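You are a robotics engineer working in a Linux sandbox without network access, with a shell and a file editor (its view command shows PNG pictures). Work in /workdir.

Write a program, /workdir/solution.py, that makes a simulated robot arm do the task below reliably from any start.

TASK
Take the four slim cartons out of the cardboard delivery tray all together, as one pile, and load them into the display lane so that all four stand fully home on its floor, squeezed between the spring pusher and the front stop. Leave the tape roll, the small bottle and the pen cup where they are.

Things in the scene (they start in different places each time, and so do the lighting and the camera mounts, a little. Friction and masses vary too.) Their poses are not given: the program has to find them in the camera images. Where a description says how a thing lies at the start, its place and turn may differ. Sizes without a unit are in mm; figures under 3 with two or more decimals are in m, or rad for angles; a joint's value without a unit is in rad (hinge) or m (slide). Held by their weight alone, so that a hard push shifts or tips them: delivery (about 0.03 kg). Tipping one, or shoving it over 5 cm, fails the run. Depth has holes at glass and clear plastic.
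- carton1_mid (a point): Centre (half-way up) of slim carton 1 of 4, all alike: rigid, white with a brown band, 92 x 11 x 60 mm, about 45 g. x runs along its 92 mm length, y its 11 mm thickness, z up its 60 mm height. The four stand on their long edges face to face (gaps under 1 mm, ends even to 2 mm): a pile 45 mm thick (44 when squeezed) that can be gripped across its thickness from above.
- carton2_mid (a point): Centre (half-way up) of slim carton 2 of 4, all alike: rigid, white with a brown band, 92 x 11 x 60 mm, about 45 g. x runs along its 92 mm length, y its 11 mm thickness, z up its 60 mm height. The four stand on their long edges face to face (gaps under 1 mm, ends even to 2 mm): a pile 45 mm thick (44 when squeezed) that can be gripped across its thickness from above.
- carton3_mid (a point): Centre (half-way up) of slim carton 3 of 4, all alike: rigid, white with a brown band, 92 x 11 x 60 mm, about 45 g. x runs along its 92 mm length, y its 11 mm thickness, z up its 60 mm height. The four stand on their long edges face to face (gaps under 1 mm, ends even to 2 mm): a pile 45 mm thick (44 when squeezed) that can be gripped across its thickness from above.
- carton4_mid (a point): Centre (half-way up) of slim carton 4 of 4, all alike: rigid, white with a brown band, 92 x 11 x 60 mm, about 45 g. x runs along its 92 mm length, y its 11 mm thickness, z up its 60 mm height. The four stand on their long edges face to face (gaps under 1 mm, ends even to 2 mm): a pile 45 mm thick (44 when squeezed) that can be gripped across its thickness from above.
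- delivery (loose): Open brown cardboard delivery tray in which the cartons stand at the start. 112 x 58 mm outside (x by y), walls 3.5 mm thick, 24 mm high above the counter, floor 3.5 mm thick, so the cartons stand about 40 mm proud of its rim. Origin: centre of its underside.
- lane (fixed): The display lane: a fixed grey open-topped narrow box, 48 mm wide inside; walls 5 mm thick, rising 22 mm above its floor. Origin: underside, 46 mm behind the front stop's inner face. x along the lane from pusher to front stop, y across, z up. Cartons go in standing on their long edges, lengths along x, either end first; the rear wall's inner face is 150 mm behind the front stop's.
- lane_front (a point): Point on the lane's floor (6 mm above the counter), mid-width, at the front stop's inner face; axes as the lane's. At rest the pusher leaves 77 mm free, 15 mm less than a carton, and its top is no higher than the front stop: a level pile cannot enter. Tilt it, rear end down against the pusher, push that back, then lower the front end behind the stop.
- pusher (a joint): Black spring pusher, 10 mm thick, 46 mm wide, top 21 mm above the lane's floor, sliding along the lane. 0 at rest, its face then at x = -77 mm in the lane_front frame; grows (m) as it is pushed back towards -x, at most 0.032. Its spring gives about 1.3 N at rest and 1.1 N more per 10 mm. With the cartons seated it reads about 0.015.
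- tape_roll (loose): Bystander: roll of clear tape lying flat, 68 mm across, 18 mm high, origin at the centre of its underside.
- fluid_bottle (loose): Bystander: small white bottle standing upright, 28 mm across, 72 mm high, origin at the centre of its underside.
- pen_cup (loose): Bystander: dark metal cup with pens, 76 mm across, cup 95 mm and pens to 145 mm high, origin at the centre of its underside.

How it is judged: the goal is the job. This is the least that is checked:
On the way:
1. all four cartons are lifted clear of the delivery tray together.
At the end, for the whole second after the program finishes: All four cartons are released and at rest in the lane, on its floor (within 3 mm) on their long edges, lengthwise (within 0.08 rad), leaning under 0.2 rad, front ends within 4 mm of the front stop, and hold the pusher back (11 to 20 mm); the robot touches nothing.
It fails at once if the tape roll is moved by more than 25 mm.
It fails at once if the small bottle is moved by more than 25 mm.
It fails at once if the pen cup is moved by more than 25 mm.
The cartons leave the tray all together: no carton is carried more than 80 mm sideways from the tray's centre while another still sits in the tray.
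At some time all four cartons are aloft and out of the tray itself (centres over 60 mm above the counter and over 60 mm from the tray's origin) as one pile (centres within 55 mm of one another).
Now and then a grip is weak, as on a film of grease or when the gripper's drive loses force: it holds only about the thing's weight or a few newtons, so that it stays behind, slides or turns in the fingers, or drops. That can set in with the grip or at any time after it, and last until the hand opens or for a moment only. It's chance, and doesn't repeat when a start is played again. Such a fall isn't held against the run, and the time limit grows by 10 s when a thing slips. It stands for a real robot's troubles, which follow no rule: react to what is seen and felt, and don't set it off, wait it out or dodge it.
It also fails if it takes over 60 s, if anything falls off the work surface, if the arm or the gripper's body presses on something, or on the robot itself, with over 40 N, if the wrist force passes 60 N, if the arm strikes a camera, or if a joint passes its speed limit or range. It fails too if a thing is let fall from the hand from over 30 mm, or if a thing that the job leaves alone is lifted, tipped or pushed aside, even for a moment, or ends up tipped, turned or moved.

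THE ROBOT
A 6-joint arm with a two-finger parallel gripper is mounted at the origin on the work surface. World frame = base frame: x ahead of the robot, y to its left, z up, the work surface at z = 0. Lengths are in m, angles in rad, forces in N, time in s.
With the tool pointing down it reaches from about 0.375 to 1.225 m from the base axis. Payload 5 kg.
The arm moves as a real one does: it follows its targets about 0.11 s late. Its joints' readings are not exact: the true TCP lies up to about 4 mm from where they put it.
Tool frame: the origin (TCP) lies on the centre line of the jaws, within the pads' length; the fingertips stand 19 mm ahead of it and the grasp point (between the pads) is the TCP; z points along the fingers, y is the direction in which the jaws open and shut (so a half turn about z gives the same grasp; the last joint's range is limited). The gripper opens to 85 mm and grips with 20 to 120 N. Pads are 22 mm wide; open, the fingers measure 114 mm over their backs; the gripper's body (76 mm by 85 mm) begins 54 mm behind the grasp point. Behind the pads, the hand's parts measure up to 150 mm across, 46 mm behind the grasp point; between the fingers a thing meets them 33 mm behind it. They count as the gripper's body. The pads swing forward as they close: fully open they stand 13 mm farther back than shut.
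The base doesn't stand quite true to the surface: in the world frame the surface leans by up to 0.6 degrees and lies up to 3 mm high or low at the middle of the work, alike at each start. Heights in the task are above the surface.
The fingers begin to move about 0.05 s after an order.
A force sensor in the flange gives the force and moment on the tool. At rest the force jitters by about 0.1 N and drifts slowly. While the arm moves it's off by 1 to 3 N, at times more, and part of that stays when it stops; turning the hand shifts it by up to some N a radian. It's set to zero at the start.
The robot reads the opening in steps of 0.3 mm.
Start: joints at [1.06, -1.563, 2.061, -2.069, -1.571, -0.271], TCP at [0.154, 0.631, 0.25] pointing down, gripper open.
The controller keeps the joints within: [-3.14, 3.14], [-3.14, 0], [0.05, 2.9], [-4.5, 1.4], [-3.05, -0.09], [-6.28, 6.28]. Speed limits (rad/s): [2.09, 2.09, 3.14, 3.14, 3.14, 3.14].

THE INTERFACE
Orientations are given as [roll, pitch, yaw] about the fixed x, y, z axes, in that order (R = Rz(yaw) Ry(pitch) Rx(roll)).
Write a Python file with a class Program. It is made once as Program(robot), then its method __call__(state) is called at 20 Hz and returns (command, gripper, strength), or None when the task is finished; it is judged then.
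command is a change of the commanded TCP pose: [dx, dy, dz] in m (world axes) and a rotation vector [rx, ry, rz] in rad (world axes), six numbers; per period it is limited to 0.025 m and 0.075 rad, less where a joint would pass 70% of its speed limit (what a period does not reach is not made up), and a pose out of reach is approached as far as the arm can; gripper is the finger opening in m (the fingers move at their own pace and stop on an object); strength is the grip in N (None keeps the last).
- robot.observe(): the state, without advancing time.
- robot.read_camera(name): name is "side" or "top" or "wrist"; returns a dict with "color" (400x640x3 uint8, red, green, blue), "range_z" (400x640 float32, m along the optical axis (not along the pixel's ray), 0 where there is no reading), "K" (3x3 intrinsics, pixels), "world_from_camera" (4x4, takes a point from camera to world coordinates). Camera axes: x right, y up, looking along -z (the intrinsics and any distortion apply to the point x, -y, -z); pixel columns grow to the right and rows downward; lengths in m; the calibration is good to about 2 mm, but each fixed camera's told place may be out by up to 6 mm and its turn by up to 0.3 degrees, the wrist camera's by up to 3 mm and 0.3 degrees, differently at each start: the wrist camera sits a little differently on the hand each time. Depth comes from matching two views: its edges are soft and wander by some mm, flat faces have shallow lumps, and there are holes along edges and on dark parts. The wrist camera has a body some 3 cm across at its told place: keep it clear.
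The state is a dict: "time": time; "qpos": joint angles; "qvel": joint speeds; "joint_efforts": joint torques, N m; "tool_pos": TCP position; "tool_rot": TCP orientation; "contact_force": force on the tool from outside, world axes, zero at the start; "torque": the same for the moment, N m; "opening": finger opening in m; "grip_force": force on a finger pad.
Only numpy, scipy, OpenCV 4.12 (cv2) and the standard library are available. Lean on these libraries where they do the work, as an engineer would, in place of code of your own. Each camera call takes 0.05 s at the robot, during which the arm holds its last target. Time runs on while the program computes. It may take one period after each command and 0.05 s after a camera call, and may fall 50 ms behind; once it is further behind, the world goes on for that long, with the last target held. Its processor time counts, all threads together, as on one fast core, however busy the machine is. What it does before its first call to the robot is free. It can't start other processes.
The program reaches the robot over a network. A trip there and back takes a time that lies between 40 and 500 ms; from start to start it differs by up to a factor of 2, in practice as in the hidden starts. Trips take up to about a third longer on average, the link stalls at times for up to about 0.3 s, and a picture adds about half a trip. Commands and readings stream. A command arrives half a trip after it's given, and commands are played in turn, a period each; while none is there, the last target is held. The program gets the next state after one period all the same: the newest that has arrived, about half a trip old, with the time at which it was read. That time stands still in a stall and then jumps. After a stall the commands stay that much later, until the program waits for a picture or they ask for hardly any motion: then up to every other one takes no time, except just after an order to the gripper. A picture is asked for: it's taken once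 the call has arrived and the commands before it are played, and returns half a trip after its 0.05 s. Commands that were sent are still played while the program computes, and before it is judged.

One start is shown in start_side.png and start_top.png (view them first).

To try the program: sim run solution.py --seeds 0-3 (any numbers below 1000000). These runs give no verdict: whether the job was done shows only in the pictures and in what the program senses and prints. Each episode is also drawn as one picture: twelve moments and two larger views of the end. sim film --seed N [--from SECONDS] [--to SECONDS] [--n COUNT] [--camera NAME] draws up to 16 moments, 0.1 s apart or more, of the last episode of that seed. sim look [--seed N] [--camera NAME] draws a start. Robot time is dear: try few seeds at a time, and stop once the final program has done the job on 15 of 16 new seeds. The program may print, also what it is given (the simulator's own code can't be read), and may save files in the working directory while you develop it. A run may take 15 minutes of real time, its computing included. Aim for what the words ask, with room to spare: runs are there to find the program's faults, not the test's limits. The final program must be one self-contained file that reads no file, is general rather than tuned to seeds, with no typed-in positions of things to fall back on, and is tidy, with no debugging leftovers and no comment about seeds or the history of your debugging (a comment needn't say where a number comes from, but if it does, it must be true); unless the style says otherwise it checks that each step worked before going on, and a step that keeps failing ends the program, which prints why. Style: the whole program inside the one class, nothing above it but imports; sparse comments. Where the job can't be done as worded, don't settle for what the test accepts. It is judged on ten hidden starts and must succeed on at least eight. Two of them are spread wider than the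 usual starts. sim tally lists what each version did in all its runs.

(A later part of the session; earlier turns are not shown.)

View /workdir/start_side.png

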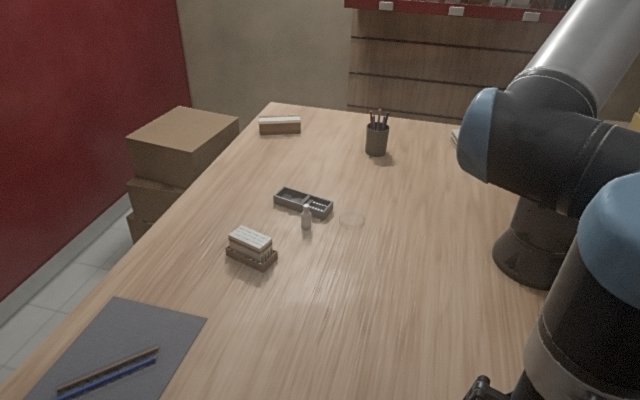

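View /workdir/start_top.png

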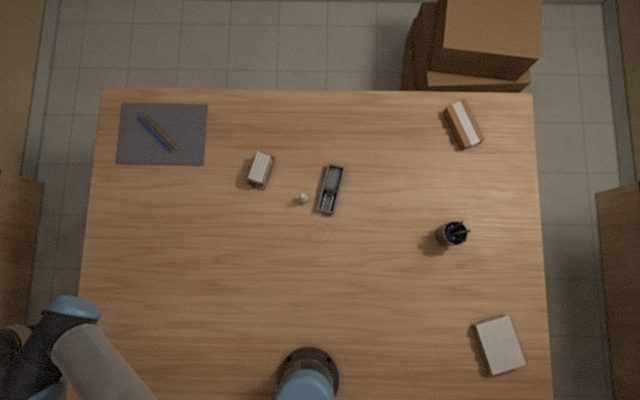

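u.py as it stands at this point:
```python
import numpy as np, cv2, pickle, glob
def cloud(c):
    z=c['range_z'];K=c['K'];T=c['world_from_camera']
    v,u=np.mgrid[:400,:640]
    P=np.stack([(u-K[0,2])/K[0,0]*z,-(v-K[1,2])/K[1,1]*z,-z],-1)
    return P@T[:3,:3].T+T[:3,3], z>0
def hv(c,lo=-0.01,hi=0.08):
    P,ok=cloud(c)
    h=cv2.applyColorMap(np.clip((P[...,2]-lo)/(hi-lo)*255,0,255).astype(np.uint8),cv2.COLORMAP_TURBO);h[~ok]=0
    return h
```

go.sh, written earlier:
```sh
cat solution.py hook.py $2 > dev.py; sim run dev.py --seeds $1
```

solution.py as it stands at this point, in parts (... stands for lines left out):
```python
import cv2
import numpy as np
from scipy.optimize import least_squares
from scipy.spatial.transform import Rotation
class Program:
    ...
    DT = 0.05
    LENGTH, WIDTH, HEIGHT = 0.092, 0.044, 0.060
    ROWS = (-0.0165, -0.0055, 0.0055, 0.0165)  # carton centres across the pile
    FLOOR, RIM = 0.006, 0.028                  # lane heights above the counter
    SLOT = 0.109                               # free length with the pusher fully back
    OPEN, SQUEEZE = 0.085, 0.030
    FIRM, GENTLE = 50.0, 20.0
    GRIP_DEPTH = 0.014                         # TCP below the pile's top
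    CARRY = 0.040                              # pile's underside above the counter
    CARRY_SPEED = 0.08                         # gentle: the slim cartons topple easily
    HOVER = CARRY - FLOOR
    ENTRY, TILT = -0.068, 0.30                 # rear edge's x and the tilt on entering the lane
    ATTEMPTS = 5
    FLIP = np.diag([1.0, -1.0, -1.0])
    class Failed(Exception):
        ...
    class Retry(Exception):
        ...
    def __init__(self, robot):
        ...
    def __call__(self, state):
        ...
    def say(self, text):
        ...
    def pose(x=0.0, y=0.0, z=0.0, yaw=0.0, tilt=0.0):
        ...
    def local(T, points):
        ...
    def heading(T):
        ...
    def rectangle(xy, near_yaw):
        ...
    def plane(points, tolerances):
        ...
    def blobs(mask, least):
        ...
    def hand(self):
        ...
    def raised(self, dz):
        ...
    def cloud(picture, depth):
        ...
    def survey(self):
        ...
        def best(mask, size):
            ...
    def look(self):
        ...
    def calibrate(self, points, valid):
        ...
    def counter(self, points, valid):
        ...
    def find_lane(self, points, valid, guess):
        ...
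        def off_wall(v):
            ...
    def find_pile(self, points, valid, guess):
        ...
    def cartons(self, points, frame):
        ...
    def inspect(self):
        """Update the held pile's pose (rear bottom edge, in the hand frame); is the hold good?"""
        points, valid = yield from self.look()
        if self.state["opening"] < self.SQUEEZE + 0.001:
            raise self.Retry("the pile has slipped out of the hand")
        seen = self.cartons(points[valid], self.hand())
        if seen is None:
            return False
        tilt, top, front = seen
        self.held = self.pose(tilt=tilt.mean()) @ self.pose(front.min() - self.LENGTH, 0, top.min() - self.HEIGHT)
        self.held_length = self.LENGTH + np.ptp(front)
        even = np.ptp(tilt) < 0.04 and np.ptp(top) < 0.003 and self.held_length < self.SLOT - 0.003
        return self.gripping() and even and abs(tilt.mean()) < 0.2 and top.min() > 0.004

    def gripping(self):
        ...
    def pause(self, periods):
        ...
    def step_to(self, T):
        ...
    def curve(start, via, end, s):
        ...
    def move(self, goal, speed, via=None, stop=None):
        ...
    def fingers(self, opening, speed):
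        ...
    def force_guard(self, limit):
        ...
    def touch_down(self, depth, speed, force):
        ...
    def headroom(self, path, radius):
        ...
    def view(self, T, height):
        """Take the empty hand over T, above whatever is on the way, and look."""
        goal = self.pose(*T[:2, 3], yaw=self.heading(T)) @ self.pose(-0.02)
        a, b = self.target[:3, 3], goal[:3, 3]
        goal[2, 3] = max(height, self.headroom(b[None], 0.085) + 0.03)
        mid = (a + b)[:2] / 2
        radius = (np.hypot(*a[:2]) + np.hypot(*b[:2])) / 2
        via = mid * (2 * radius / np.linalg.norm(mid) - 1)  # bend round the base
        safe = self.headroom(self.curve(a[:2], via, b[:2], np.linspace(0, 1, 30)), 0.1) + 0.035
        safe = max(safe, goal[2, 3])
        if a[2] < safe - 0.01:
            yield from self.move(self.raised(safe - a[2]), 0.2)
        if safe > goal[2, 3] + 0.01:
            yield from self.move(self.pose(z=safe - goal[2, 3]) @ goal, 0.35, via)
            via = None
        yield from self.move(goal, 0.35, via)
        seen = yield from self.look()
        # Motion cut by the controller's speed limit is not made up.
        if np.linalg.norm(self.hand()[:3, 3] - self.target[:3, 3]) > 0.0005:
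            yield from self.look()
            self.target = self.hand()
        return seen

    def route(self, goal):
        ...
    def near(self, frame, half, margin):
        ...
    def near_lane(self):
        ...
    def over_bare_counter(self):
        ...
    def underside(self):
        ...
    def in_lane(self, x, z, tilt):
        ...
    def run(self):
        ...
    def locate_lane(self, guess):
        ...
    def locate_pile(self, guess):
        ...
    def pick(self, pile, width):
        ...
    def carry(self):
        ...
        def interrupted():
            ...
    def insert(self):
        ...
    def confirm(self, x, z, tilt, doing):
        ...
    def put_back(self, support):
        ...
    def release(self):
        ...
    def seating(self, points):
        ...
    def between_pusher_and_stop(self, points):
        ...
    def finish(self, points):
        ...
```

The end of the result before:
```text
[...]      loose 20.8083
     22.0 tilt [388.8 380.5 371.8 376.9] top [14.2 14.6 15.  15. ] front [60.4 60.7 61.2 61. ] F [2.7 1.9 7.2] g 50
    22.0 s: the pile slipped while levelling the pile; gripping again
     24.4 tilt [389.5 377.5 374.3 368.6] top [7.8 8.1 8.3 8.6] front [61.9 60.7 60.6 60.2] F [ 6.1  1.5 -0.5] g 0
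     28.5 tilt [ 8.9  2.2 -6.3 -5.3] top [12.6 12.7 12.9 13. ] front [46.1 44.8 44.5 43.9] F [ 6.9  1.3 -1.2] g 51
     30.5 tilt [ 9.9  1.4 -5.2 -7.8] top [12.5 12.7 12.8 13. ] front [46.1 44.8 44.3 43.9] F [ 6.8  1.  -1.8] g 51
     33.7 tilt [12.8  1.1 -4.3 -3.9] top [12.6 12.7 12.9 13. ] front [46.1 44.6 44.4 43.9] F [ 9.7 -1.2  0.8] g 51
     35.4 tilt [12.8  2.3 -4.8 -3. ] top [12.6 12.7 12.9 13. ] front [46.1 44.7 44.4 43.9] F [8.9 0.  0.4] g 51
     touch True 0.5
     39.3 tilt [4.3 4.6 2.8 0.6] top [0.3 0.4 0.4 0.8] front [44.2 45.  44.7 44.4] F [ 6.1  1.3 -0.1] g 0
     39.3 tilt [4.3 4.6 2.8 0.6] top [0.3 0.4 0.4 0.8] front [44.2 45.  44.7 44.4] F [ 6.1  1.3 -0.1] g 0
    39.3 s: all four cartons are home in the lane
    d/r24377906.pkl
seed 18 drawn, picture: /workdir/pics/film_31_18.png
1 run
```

```bash
cd /workdir; python3 - <<'E'
from u import *
im,log,lane=pickle.load(open('d/r24333821.pkl','rb'))
for n,c,s in im: print(n,s['time'],s['tool_pos'].round(3),s['tool_rot'].round(2))
I=[c['color'][...,::-1] for n,c,s in im[:6]]
cv2.imwrite('m.png',np.vstack([np.hstack(I[i:i+2]) for i in (0,2,4)]))
E
```

View /workdir/m.png

```text
top 0.1167 [0.154 0.631 0.25 ] [ 3.14 -0.    1.33]
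wrist 3.6 [0.442 0.258 0.115] [-3.14 -0.    3.05]
wrist 8.4833 [0.4   0.267 0.115] [-3.14 -0.   -0.11]
wrist 10.8167 [0.399 0.153 0.135] [2.96 0.   0.07]
wrist 11.2167 [0.399 0.153 0.135] [2.96 0.   0.07]
wrist 13.8167 [0.392 0.156 0.24 ] [2.95 0.03 0.08]
wrist 14.2083 [0.392 0.156 0.24 ] [2.95 0.03 0.08]
wrist 15.8833 [0.387 0.166 0.135] [2.95 0.03 0.11]
wrist 16.2833 [0.387 0.166 0.135] [2.95 0.03 0.11]
wrist 18.9083 [0.383 0.166 0.24 ] [2.95 0.03 0.11]
wrist 19.3417 [0.383 0.166 0.24 ] [2.95 0.03 0.11]
wrist 21.05 [0.383 0.165 0.135] [2.95 0.03 0.1 ]
wrist 21.4583 [0.383 0.165 0.135] [2.95 0.03 0.1 ]
```

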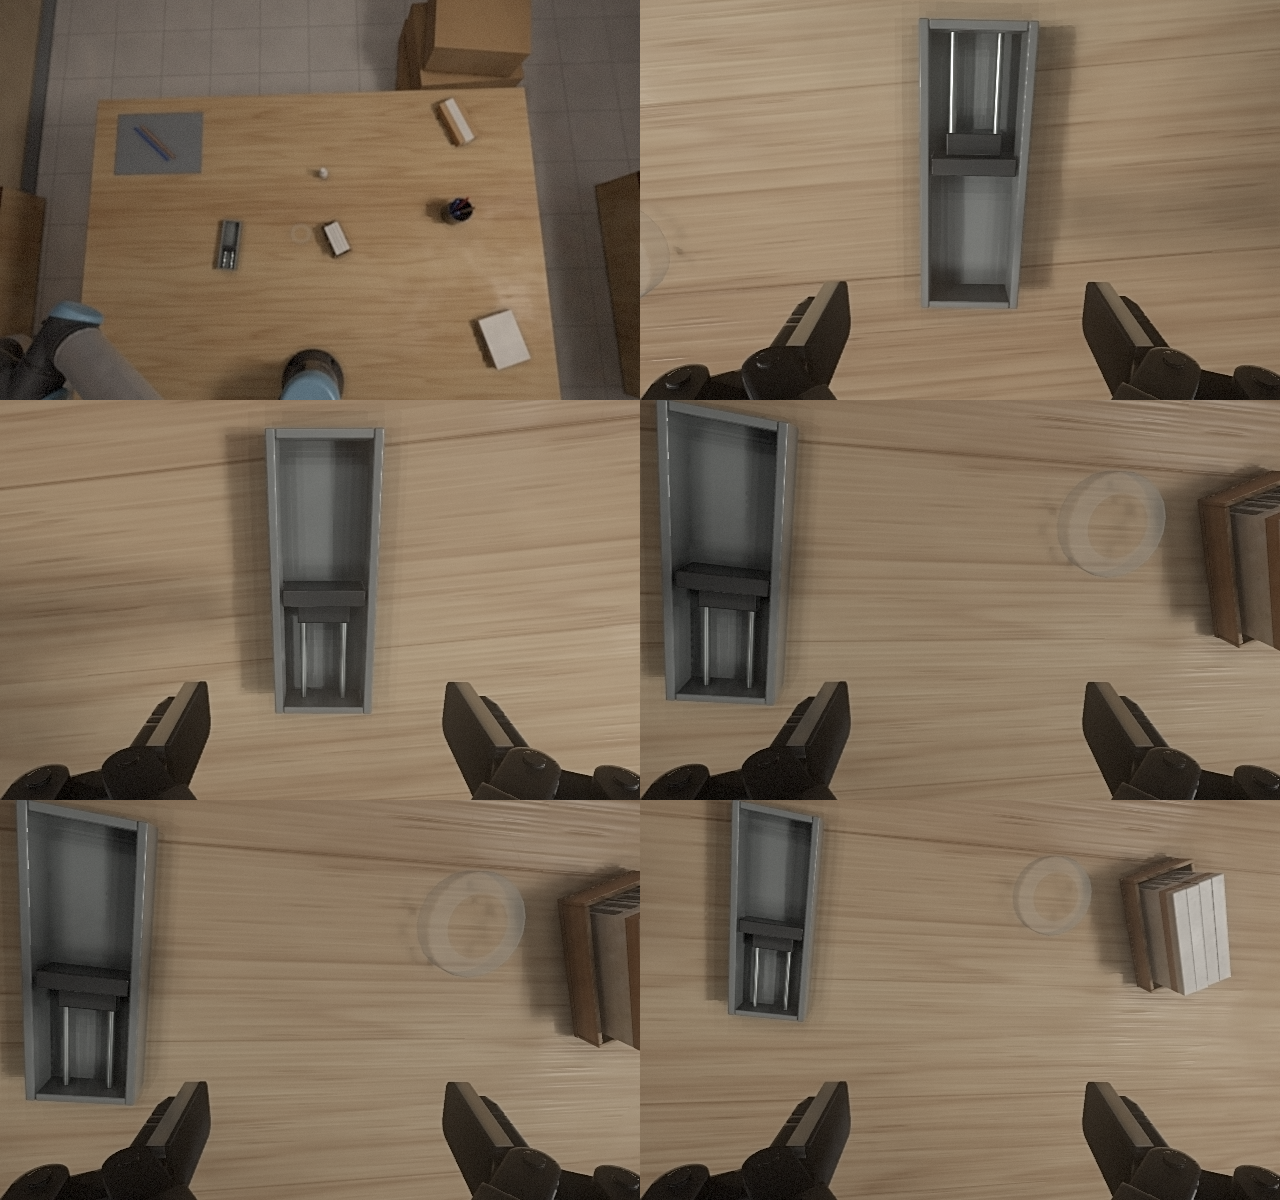

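```bash
cd /workdir; python3 - <<'E'
s=open('solution.py').read()
a='''        if safe > goal[2, 3] + 0.01:
'''
assert s.count(a)==1
s=s.replace(a,'''        turn = self.heading(np.linalg.inv(self.target) @ goal)
        if abs(turn) > 2 and abs(self.state["qpos"][5] - turn) > 5:
            # The short way round would run the last joint out of range.
            yield from self.move(self.target @ self.pose(yaw=turn / 2 - np.sign(turn) * np.pi), 0.2)
'''+a)
open('solution.py','w').write(s)
E
sh go.sh 16 x.py | cut -c1-170; awk 'length>110{print FILENAME": "FNR": "length}' solution.py; wc -l solution.py
```

```text
seed 16: ran (33.52 s, 0.14 s of it while the program computed)
  peaks (forces smoothed over 0.04 s; joint_speed as a share of its limit): {'wrist_N': 12.22, 'joint_speed': 0.41}
  printed:
     15.1 tilt [2.5 0.8 1.8 1. ] top [13.9 13.7 13.9 13.8] front [46.3 46.  45.1 45.3] F [-4.4  1.8 -2.3] g 51
     HIGH route
     20.3 tilt [-0.3 -2.5  1.5 -0.8] top [13.9 13.8 13.9 13.8] front [46.3 46.  45.  45.2] F [-5.2  3.2 -2.4] g 51
     23.1 tilt [ 0.5  1.2  1.6 -0.4] top [13.9 13.7 13.9 13.8] front [46.1 46.  44.9 45. ] F [-4.5  4.5 -4. ] g 51
     26.2 tilt [1.7 0.9 3.5 1.7] top [13.9 13.8 13.8 13.8] front [46.4 45.9 45.1 45.4] F [-0.5  2.4 -1.2] g 51
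     27.9 tilt [1.7 2.  5.5 0.8] top [13.9 13.8 13.9 13.8] front [46.4 46.1 45.1 45.4] F [-1.9  4.4 -0.3] g 51
     touch True 0.9
     32.1 tilt [ 0.5  3.2 -1.8 -3.5] top [0.3 0.3 0.5 0.4] front [44.5 44.5 44.9 44.9] F [-5.1  4.4  0.4] g 0
     32.1 tilt [ 0.5  3.2 -1.8 -3.5] top [0.3 0.3 0.5 0.4] front [44.5 44.5 44.9 44.9] F [-5.1  4.4  0.4] g 0
    32.1 s: all four cartons are home in the lane
    d/r24424932.pkl
seed 16 drawn, picture: /workdir/pics/film_32_16.png
1 run
solution.py: 266: 114
615 solution.py
```

```bash
cd /workdir; sed -n 266p solution.py; python3 - <<'E'
s=open('solution.py').read()
s=s.replace("        self.held = self.pose(tilt=tilt.mean()) @ self.pose(front.min() - self.LENGTH, 0, top.min() - self.HEIGHT)\n","        rear_bottom = self.pose(front.min() - self.LENGTH, 0, top.min() - self.HEIGHT)\n        self.held = self.pose(tilt=tilt.mean()) @ rear_bottom\n")
open('solution.py','w').write(s)
E
sim run solution.py --seeds 100-107
```

```text
        self.held = self.pose(tilt=tilt.mean()) @ self.pose(front.min() - self.LENGTH, 0, top.min() - self.HEIGHT)
seed 100: ran (30.22 s, 0.07 s of it while the program computed)
  peaks (forces smoothed over 0.04 s; joint_speed as a share of its limit): {'wrist_N': 6.97, 'joint_speed': 0.3}
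  printed:
    28.9 s: all four cartons are home in the lane
seed 101: ran (28.22 s, 0.06 s of it while the program computed)
  peaks (forces smoothed over 0.04 s; joint_speed as a share of its limit): {'wrist_N': 8.2, 'joint_speed': 0.32}
  printed:
    26.9 s: all four cartons are home in the lane
seed 102: ran (28.52 s, 0.06 s of it while the program computed)
  peaks (forces smoothed over 0.04 s; joint_speed as a share of its limit): {'wrist_N': 9.5, 'joint_speed': 0.29}
  printed:
    27.2 s: all four cartons are home in the lane
seed 103: ran (27.27 s, 0.06 s of it while the program computed)
  peaks (forces smoothed over 0.04 s; joint_speed as a share of its limit): {'wrist_N': 14.43, 'joint_speed': 0.36}
  printed:
    25.9 s: all four cartons are home in the lane
seed 104: ran (28.22 s, 0.06 s of it while the program computed)
  peaks (forces smoothed over 0.04 s; joint_speed as a share of its limit): {'wrist_N': 9.11, 'joint_speed': 0.31}
  printed:
    26.9 s: all four cartons are home in the lane
seed 105: ran (25.71 s, 0.06 s of it while the program computed)
  peaks (forces smoothed over 0.04 s; joint_speed as a share of its limit): {'wrist_N': 7.46, 'joint_speed': 0.36}
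  printed:
    24.4 s: all four cartons are home in the lane
seed 106: ran (29.96 s, 0.06 s of it while the program computed)
  peaks (forces smoothed over 0.04 s; joint_speed as a share of its limit): {'wrist_N': 10.0, 'joint_speed': 0.31}
  printed:
    28.6 s: all four cartons are home in the lane
seed 107: ran (27.5 s, 0.07 s of it while the program computed)
  peaks (forces smoothed over 0.04 s; joint_speed as a share of its limit): {'wrist_N': 9.51, 'joint_speed': 0.28}
  printed:
    26.2 s: all four cartons are home in the lane
seed 100 drawn, picture: /workdir/pics/film_40_100.png
seed 101 drawn, picture: /workdir/pics/film_40_101.png
seed 102 drawn, picture: /workdir/pics/film_40_102.png
seed 103 drawn, picture: /workdir/pics/film_40_103.png
seed 104 drawn, picture: /workdir/pics/film_40_104.png
seed 105 drawn, picture: /workdir/pics/film_40_105.png
seed 106 drawn, picture: /workdir/pics/film_40_106.png
seed 107 drawn, picture: /workdir/pics/film_40_107.png
8 run
```

```bash
cd /workdir; sim run solution.py --seeds 108-115 | grep -v drawn; python3 - <<'E'
import cv2,glob,numpy as np
for k,S in enumerate((range(100,108),range(108,116))):
    R=[]
    for s in S:
        I=cv2.imread(glob.glob(f'pics/film_*_{s}.png')[0])
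        R.append(np.hstack([I[0:225,0:300],I[450:675,900:1200],cv2.resize(I[675:,150:450],(150,225))]))
    cv2.imwrite(f'm{k}.png',np.vstack([np.hstack(R[i:i+2]) for i in range(0,8,2)]))
E
```

View /workdir/m0.png

View /workdir/m1.png

```text
seed 108: ran (27.87 s, 0.06 s of it while the program computed)
  peaks (forces smoothed over 0.04 s; joint_speed as a share of its limit): {'wrist_N': 9.82, 'joint_speed': 0.29}
  printed:
    26.5 s: all four cartons are home in the lane
seed 109: ran (26.6 s)
  peaks (forces smoothed over 0.04 s; joint_speed as a share of its limit): {'wrist_N': 9.2, 'joint_speed': 0.32}
  printed:
    25.3 s: all four cartons are home in the lane
seed 110: ran (26.78 s, 0.07 s of it while the program computed)
  peaks (forces smoothed over 0.04 s; joint_speed as a share of its limit): {'wrist_N': 12.44, 'joint_speed': 0.32}
  printed:
    25.4 s: all four cartons are home in the lane
seed 111: ran (30.88 s, 0.07 s of it while the program computed)
  peaks (forces smoothed over 0.04 s; joint_speed as a share of its limit): {'wrist_N': 12.2, 'joint_speed': 0.36}
  printed:
    29.5 s: all four cartons are home in the lane
seed 112: ran (25.89 s, 0.12 s of it while the program computed)
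  peaks (forces smoothed over 0.04 s; joint_speed as a share of its limit): {'wrist_N': 9.57, 'joint_speed': 0.36}
  printed:
    24.6 s: all four cartons are home in the lane
seed 113: ran (30.01 s, 0.05 s of it while the program computed)
  peaks (forces smoothed over 0.04 s; joint_speed as a share of its limit): {'wrist_N': 8.99, 'joint_speed': 0.37}
  printed:
    28.7 s: all four cartons are home in the lane
seed 114: ran (29.04 s, 0.05 s of it while the program computed)
  peaks (forces smoothed over 0.04 s; joint_speed as a share of its limit): {'wrist_N': 8.6, 'joint_speed': 0.33}
  printed:
    27.7 s: all four cartons are home in the lane
seed 115: ran (27.82 s, 0.07 s of it while the program computed)
  peaks (forces smoothed over 0.04 s; joint_speed as a share of its limit): {'wrist_N': 7.51, 'joint_speed': 0.32}
  printed:
    26.5 s: all four cartons are home in the lane
8 run
```

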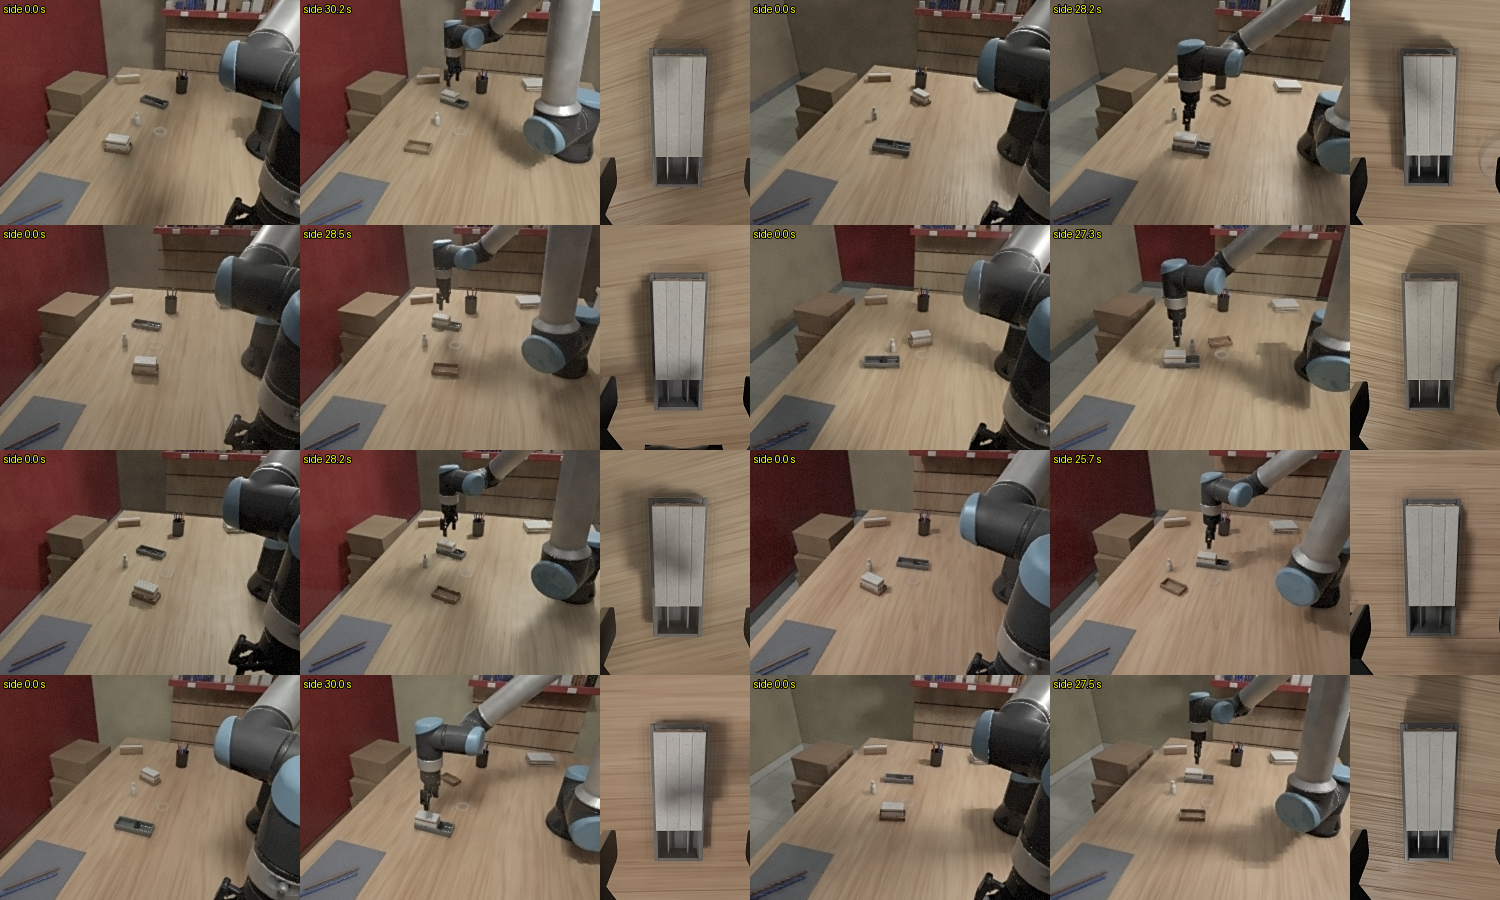

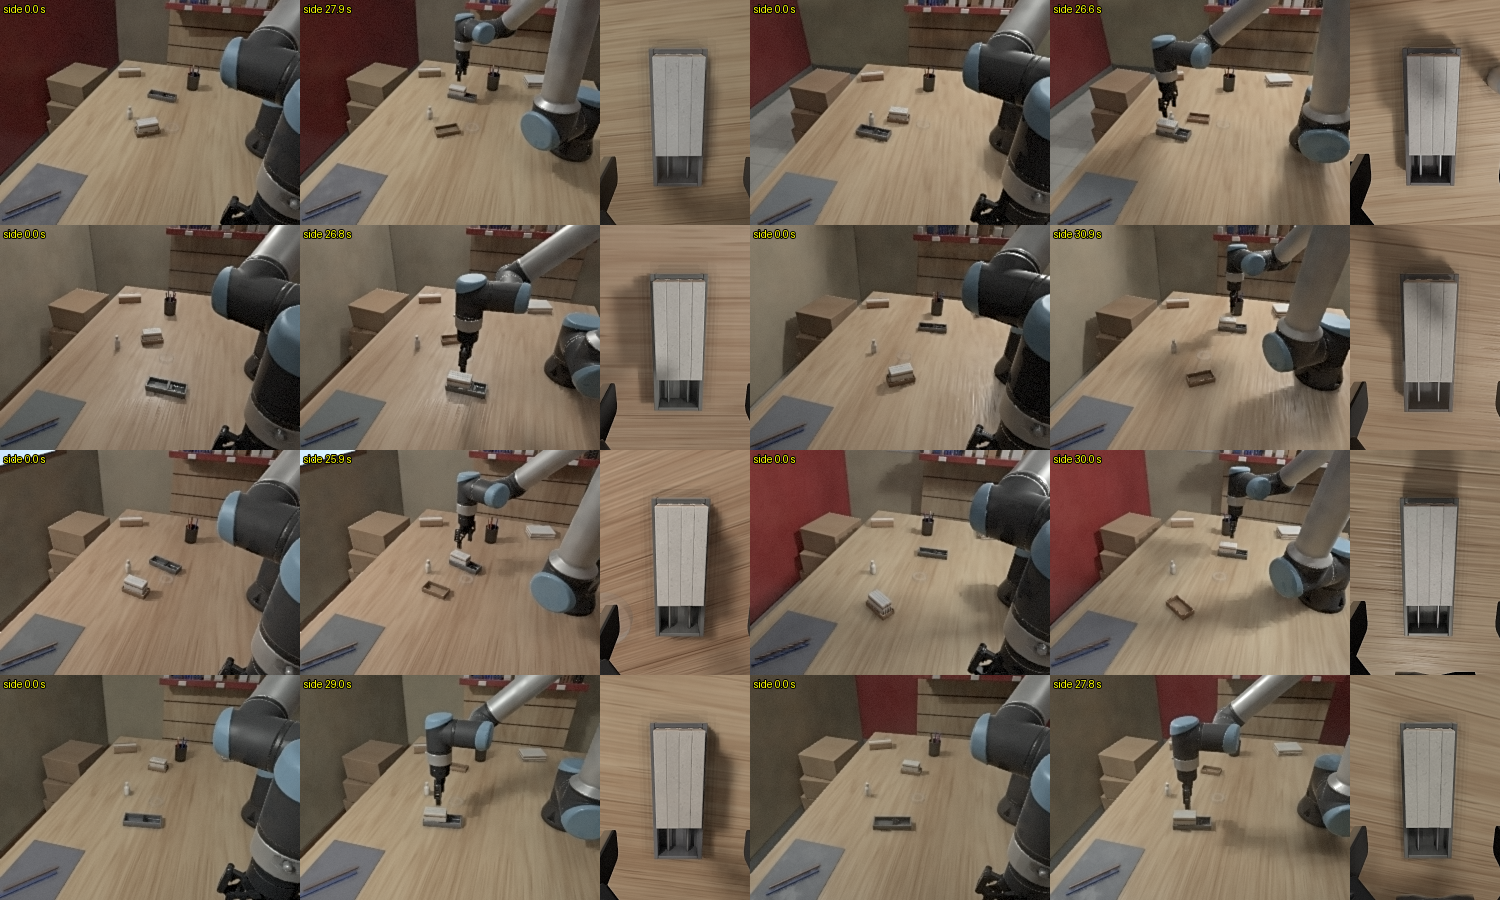

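```bash
cd /workdir; rm -rf dev*.py f_*.py x.py p0.py p1.py t1.py t2.py m*.png d __pycache__ hook.py u.py *.sh; sim tally; grep -n '#' solution.py; sed -n '1,50p;425,620p' solution.py
```

```text
versions 1-4: 21 runs
version 5, dev_11.py: 1 runs, on seeds 11; peak wrist force 7 N, highest fall 24 mm, largest shift of a thing to be left alone 0 mm
version 6, dev_12.py: 1 runs, on seeds 12; peak wrist force 44 N, highest fall 9 mm, largest shift of a thing to be left alone 14 mm
version 7, dev_13.py: 1 runs, on seeds 13; peak wrist force 10 N, highest fall 12 mm, largest shift of a thing to be left alone 0 mm
version 8, dev_14.py: 1 runs, on seeds 14; peak wrist force 7 N, highest fall 2 mm, largest shift of a thing to be left alone 0 mm
version 9, dev_11.py: 1 runs, on seeds 11; peak wrist force 22 N, highest fall 30 mm, largest shift of a thing to be left alone 0 mm
version 10, dev_12.py: 1 runs, on seeds 12; peak wrist force 9 N, highest fall 20 mm, largest shift of a thing to be left alone 0 mm
version 11, dev_15.py: 1 runs, on seeds 15; peak wrist force 11 N, highest fall 20 mm, largest shift of a thing to be left alone 0 mm
version 12, dev.py: 1 runs, on seeds 16; peak wrist force 3 N, highest fall 0 mm, largest shift of a thing to be left alone 0 mm
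version 13, dev_17.py: 1 runs, on seeds 17; peak wrist force 15 N, highest fall 2 mm, largest shift of a thing to be left alone 0 mm
version 14, dev_18.py: 1 runs, on seeds 18; peak wrist force 8 N, highest fall 0 mm, largest shift of a thing to be left alone 0 mm
version 15, dev.py: 1 runs, on seeds 16; peak wrist force 12 N, highest fall 0 mm, largest shift of a thing to be left alone 0 mm
version 16, solution.py as it stands: 16 runs, on seeds 100-115; peak wrist force 14 N, highest fall 0 mm, largest shift of a thing to be left alone 0 mm
12:    ROWS = (-0.0165, -0.0055, 0.0055, 0.0165)  # carton centres across the pile
13:    FLOOR, RIM = 0.006, 0.028                  # lane heights above the counter
14:    SLOT = 0.109                               # free length with the pusher fully back
17:    GRIP_DEPTH = 0.014                         # TCP below the pile's top
18:    CARRY = 0.040                              # pile's underside above the counter
19:    CARRY_SPEED = 0.08                         # gentle: the slim cartons topple easily
21:    ENTRY, TILT = -0.068, 0.30                 # rear edge's x and the tilt on entering the lane
56:    # Geometry
104:    # Perception
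145:        # Clear plastic shows only as a broad hole in the depth.
152:        things[things[:, 2] > 0.08, 2] = 0.15  # thin pens stand higher than the depth shows
201:        # The pusher's guide rods make the rear half stand higher than the bare front half.
275:    # Motion
347:        via = mid * (2 * radius / np.linalg.norm(mid) - 1)  # bend round the base
354:            # The short way round would run the last joint out of range.
361:        # Motion cut by the controller's speed limit is not made up.
425:    # The job
605:            self.opening = 0.015  # each fingertip covers two cartons
import cv2
import numpy as np
from scipy.optimize import least_squares
from scipy.spatial.transform import Rotation


class Program:
    """Poses are 4x4 matrices. The hand frame is the tool frame turned z up."""

    DT = 0.05
    LENGTH, WIDTH, HEIGHT = 0.092, 0.044, 0.060
    ROWS = (-0.0165, -0.0055, 0.0055, 0.0165)  # carton centres across the pile
    FLOOR, RIM = 0.006, 0.028                  # lane heights above the counter
    SLOT = 0.109                               # free length with the pusher fully back
    OPEN, SQUEEZE = 0.085, 0.030
    FIRM, GENTLE = 50.0, 20.0
    GRIP_DEPTH = 0.014                         # TCP below the pile's top
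    CARRY = 0.040                              # pile's underside above the counter
    CARRY_SPEED = 0.08                         # gentle: the slim cartons topple easily
    HOVER = CARRY - FLOOR
    ENTRY, TILT = -0.068, 0.30                 # rear edge's x and the tilt on entering the lane
    ATTEMPTS = 5
    FLIP = np.diag([1.0, -1.0, -1.0])

    class Failed(Exception):
        pass

    class Retry(Exception):
        pass

    def __init__(self, robot):
        self.robot = robot
        self.opening = self.OPEN
        self.strength = self.FIRM
        self.camera_offset = 0.0
        self.target = None
        self.held = None
        self.held_length = self.LENGTH
        self.steps = self.run()

    def __call__(self, state):
        self.state = state
        if self.target is None:
            self.target = self.hand()
        try:
            return next(self.steps), self.opening, self.strength
        except StopIteration:
            return None
        except self.Failed as why:
            self.say(f"giving up: {why}")
    # The job

    def run(self):
        for _ in range(3):
            scene = self.survey()
            if scene:
                break
        else:
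            raise self.Failed("the top camera does not show both the pile and the lane")
        guess, lane, self.things = scene
        yield from self.locate_lane(lane)
        error = (self.lane @ self.pose(-0.075))[:2, 3] - lane[:2, 3]
        self.things[:, :2] += error
        guess[:2, 3] += error
        self.tray = guess
        if abs(self.heading(np.linalg.inv(self.lane) @ guess)) > np.pi / 2:
            guess = guess @ self.pose(yaw=np.pi)

        for attempt in range(self.ATTEMPTS + 1):
            pile, width, points = yield from self.locate_pile(guess)
            if self.between_pusher_and_stop(points):
                if (yield from self.finish(points)):
                    self.say("all four cartons are home in the lane")
                    return
                pile, width, points = yield from self.locate_pile(pile)
            if attempt == self.ATTEMPTS:
                break
            try:
                yield from self.pick(pile, width)
                yield from self.carry()
                yield from self.insert()
            except self.Retry as why:
                self.say(f"{why}; gripping again")
            guess = self.target.copy()
            yield from self.release()
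        raise self.Failed(f"the cartons are not seated after {self.ATTEMPTS} attempts")

    def locate_lane(self, guess):
        for _ in range(4):
            points, valid = yield from self.view(guess, 0.115)
            before = self.camera_offset
            if not self.calibrate(points, valid):
                continue
            points -= (self.camera_offset - before) * self.hand()[:3, 1]
            self.lane = self.find_lane(points, valid, guess)
            if self.lane is None:
                continue
            centre = self.lane @ self.pose(-0.075)
            miss = np.linalg.inv(guess) @ centre
            if np.hypot(*miss[:2, 3]) < 0.025 and abs(self.heading(miss)) < 0.15:
                return
            guess = centre
        raise self.Failed("the wrist camera could not measure the lane")

    def locate_pile(self, guess):
        for height in (0.135, 0.24, 0.135, 0.24, 0.135):
            points, valid = yield from self.view(guess, height)
            found = self.find_pile(points, valid, guess)
            if found:
                pile, width = found
                if height < 0.2 and np.linalg.norm(pile[:2, 3] - guess[:2, 3]) < 0.035:
                    return pile, width, points[valid]
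                guess = pile
        raise self.Failed("the four cartons do not stand together as a pile that can be gripped")

    def pick(self, pile, width):
        self.strength = self.FIRM
        self.opening = min(self.OPEN, width + 0.022)
        grasp = pile @ self.pose(z=-self.GRIP_DEPTH)
        yield from self.move(grasp @ self.pose(z=0.045), 0.15)
        if not (yield from self.move(grasp, 0.06, stop=self.force_guard(12))):
            raise self.Retry("the fingers met something on the way down")
        yield from self.fingers(width + 0.004, 0.08)
        yield from self.fingers(self.WIDTH - 0.002, 0.015)
        yield from self.fingers(self.SQUEEZE, 0.06)
        for _ in range(30):
            if self.state["grip_force"] > self.FIRM / 2:
                break
            yield np.zeros(6)
        if not self.gripping():
            raise self.Retry("the fingers did not close on four cartons")
        self.held = self.pose(-self.LENGTH / 2, 0, self.GRIP_DEPTH - self.HEIGHT)
        support = self.underside()
        yield from self.move(self.raised(max(self.lane[2, 3] + self.HOVER - support, 0.01)), 0.08)
        if not (yield from self.inspect()):
            yield from self.put_back(support)
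            raise self.Retry("the pile shifted as it was lifted")

    def carry(self):
        """Bring the pile over the lane; stop and look if the grip changes, and short of the wall."""
        def interrupted():
            weaker = self.state["grip_force"] < 0.7 * grip
            moved = abs(self.state["opening"] - opening) > 0.0008
            return weaker or moved or bumped() or (approaching and self.near_lane())

        for _ in range(6):
            grip, opening = self.state["grip_force"], self.state["opening"]
            bumped = self.force_guard(12)
            approaching = not self.near_lane()
            for T, via in self.route(self.in_lane(self.ENTRY, self.HOVER, 0)):
                if not (yield from self.move(T, self.CARRY_SPEED, via, interrupted)):
                    break
            else:
                return
            if not (yield from self.inspect()) and self.over_bare_counter():
                yield from self.put_back(self.lane[2, 3] - self.FLOOR)
                raise self.Retry("the pile shifted on the way")
            sag = self.lane[2, 3] + self.HOVER - self.underside()
            if sag > 0.002:
                yield from self.move(self.raised(sag), 0.06)
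        raise self.Failed("the hold on the pile keeps changing")

    def insert(self):
        yield from self.move(self.in_lane(self.ENTRY, self.HOVER, self.TILT), 0.1)
        good = yield from self.inspect()
        blocked = self.force_guard(12)
        yield from self.move(self.in_lane(self.ENTRY, self.HOVER - 0.005, self.TILT), 0.05)
        if not (yield from self.move(self.in_lane(self.ENTRY, 0.009, self.TILT), 0.03, stop=blocked)):
            raise self.Retry("the pile's rear end did not enter the lane")
        if not good:
            raise self.Retry("the pile shifted on the way")
        back = -self.held_length - min(0.006, (self.SLOT - self.held_length) / 2)
        yield from self.move(self.in_lane(back + 0.004, 0.008, self.TILT), 0.04, stop=blocked)
        yield from self.confirm(back + 0.004, 0.008, self.TILT, "pushing the pusher back")
        if not (yield from self.move(self.in_lane(back, 0.004, 0), 0.025, stop=self.force_guard(12))):
            raise self.Retry("the pile's front end did not pass the stop")
        yield from self.confirm(back, 0.004, 0, "levelling the pile")
        yield from self.move(self.in_lane(-self.held_length - 0.001, 0.001, 0), 0.015)
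        self.strength = self.GENTLE
        if not (yield from self.touch_down(0.0025, 0.0012, 2.5)):
            self.say("the lane's floor was not felt; the last look will tell")

    def confirm(self, x, z, tilt, doing):
        good = yield from self.inspect()
        miss = np.linalg.inv(self.lane @ self.pose(x, 0, z, tilt=tilt)) @ self.hand() @ self.held
        if not good or np.linalg.norm(miss[:3, 3]) > 0.004 or abs(miss[2, 0]) > 0.06:
            raise self.Retry(f"the pile slipped while {doing}")

    def put_back(self, support):
        """Lower the pile to just above the height of its support."""
        self.strength = self.GENTLE
        drop = self.underside() - support - 0.002
        if drop > 0:
            yield from self.move(self.raised(-drop), 0.025, stop=self.force_guard(8))

    def release(self):
        self.opening = max(self.opening, self.state["opening"])
        yield from self.fingers(max(self.opening, 0.050), 0.025)
        yield from self.fingers(max(self.opening, 0.066), 0.08)
        for _ in range(30):
            if self.state["opening"] > 0.055:
                break
            yield np.zeros(6)
        else:
            raise self.Failed("the fingers do not open")
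        yield from self.move(self.raised(0.05), 0.12)
        self.opening = self.OPEN

    def seating(self, points):
        return self.cartons(points, self.lane @ self.pose(-self.LENGTH / 2, 0, self.HEIGHT))

    def between_pusher_and_stop(self, points):
        seen = self.seating(points)
        if seen is None:
            return False
        tilt, top, front = seen
        ends = top + abs(np.sin(tilt)) * self.LENGTH / 2
        return ends.max() < 0.018 and top.min() > -0.005 and abs(front - self.LENGTH / 2).max() < 0.008

    def finish(self, points):
        """Check the cartons in the lane, pressing home any that the spring holds off the floor."""
        centre = self.lane @ self.pose(-self.LENGTH / 2, 0, self.HEIGHT)
        for presses_left in (2, 1, 0):
            tilt, top, front = self.seating(points)
            proud = (top + abs(np.sin(tilt)) * self.LENGTH / 2).max()
            if proud < 0.002:
                return abs(front - self.LENGTH / 2).max() < 0.0035
            if not presses_left:
                return False
            self.say(f"a carton stands {proud * 1e3:.1f} mm proud; pressing it home")
            self.opening = 0.015  # each fingertip covers two cartons
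            spot = centre @ self.pose(0.02 * np.clip(tilt.mean() / 0.03, -1, 1))
            yield from self.move(spot @ self.pose(z=0.045 + proud), 0.1)
            yield from self.pause(8)
            yield from self.move(spot @ self.pose(z=0.024 + proud), 0.05)
            yield from self.touch_down(proud + 0.008, 0.0025, 6)
            yield from self.move(self.raised(0.03), 0.1)
            self.opening = self.OPEN
            points, valid = yield from self.view(centre, 0.135)
            points = points[valid]
            if not self.between_pusher_and_stop(points):
                return False
```

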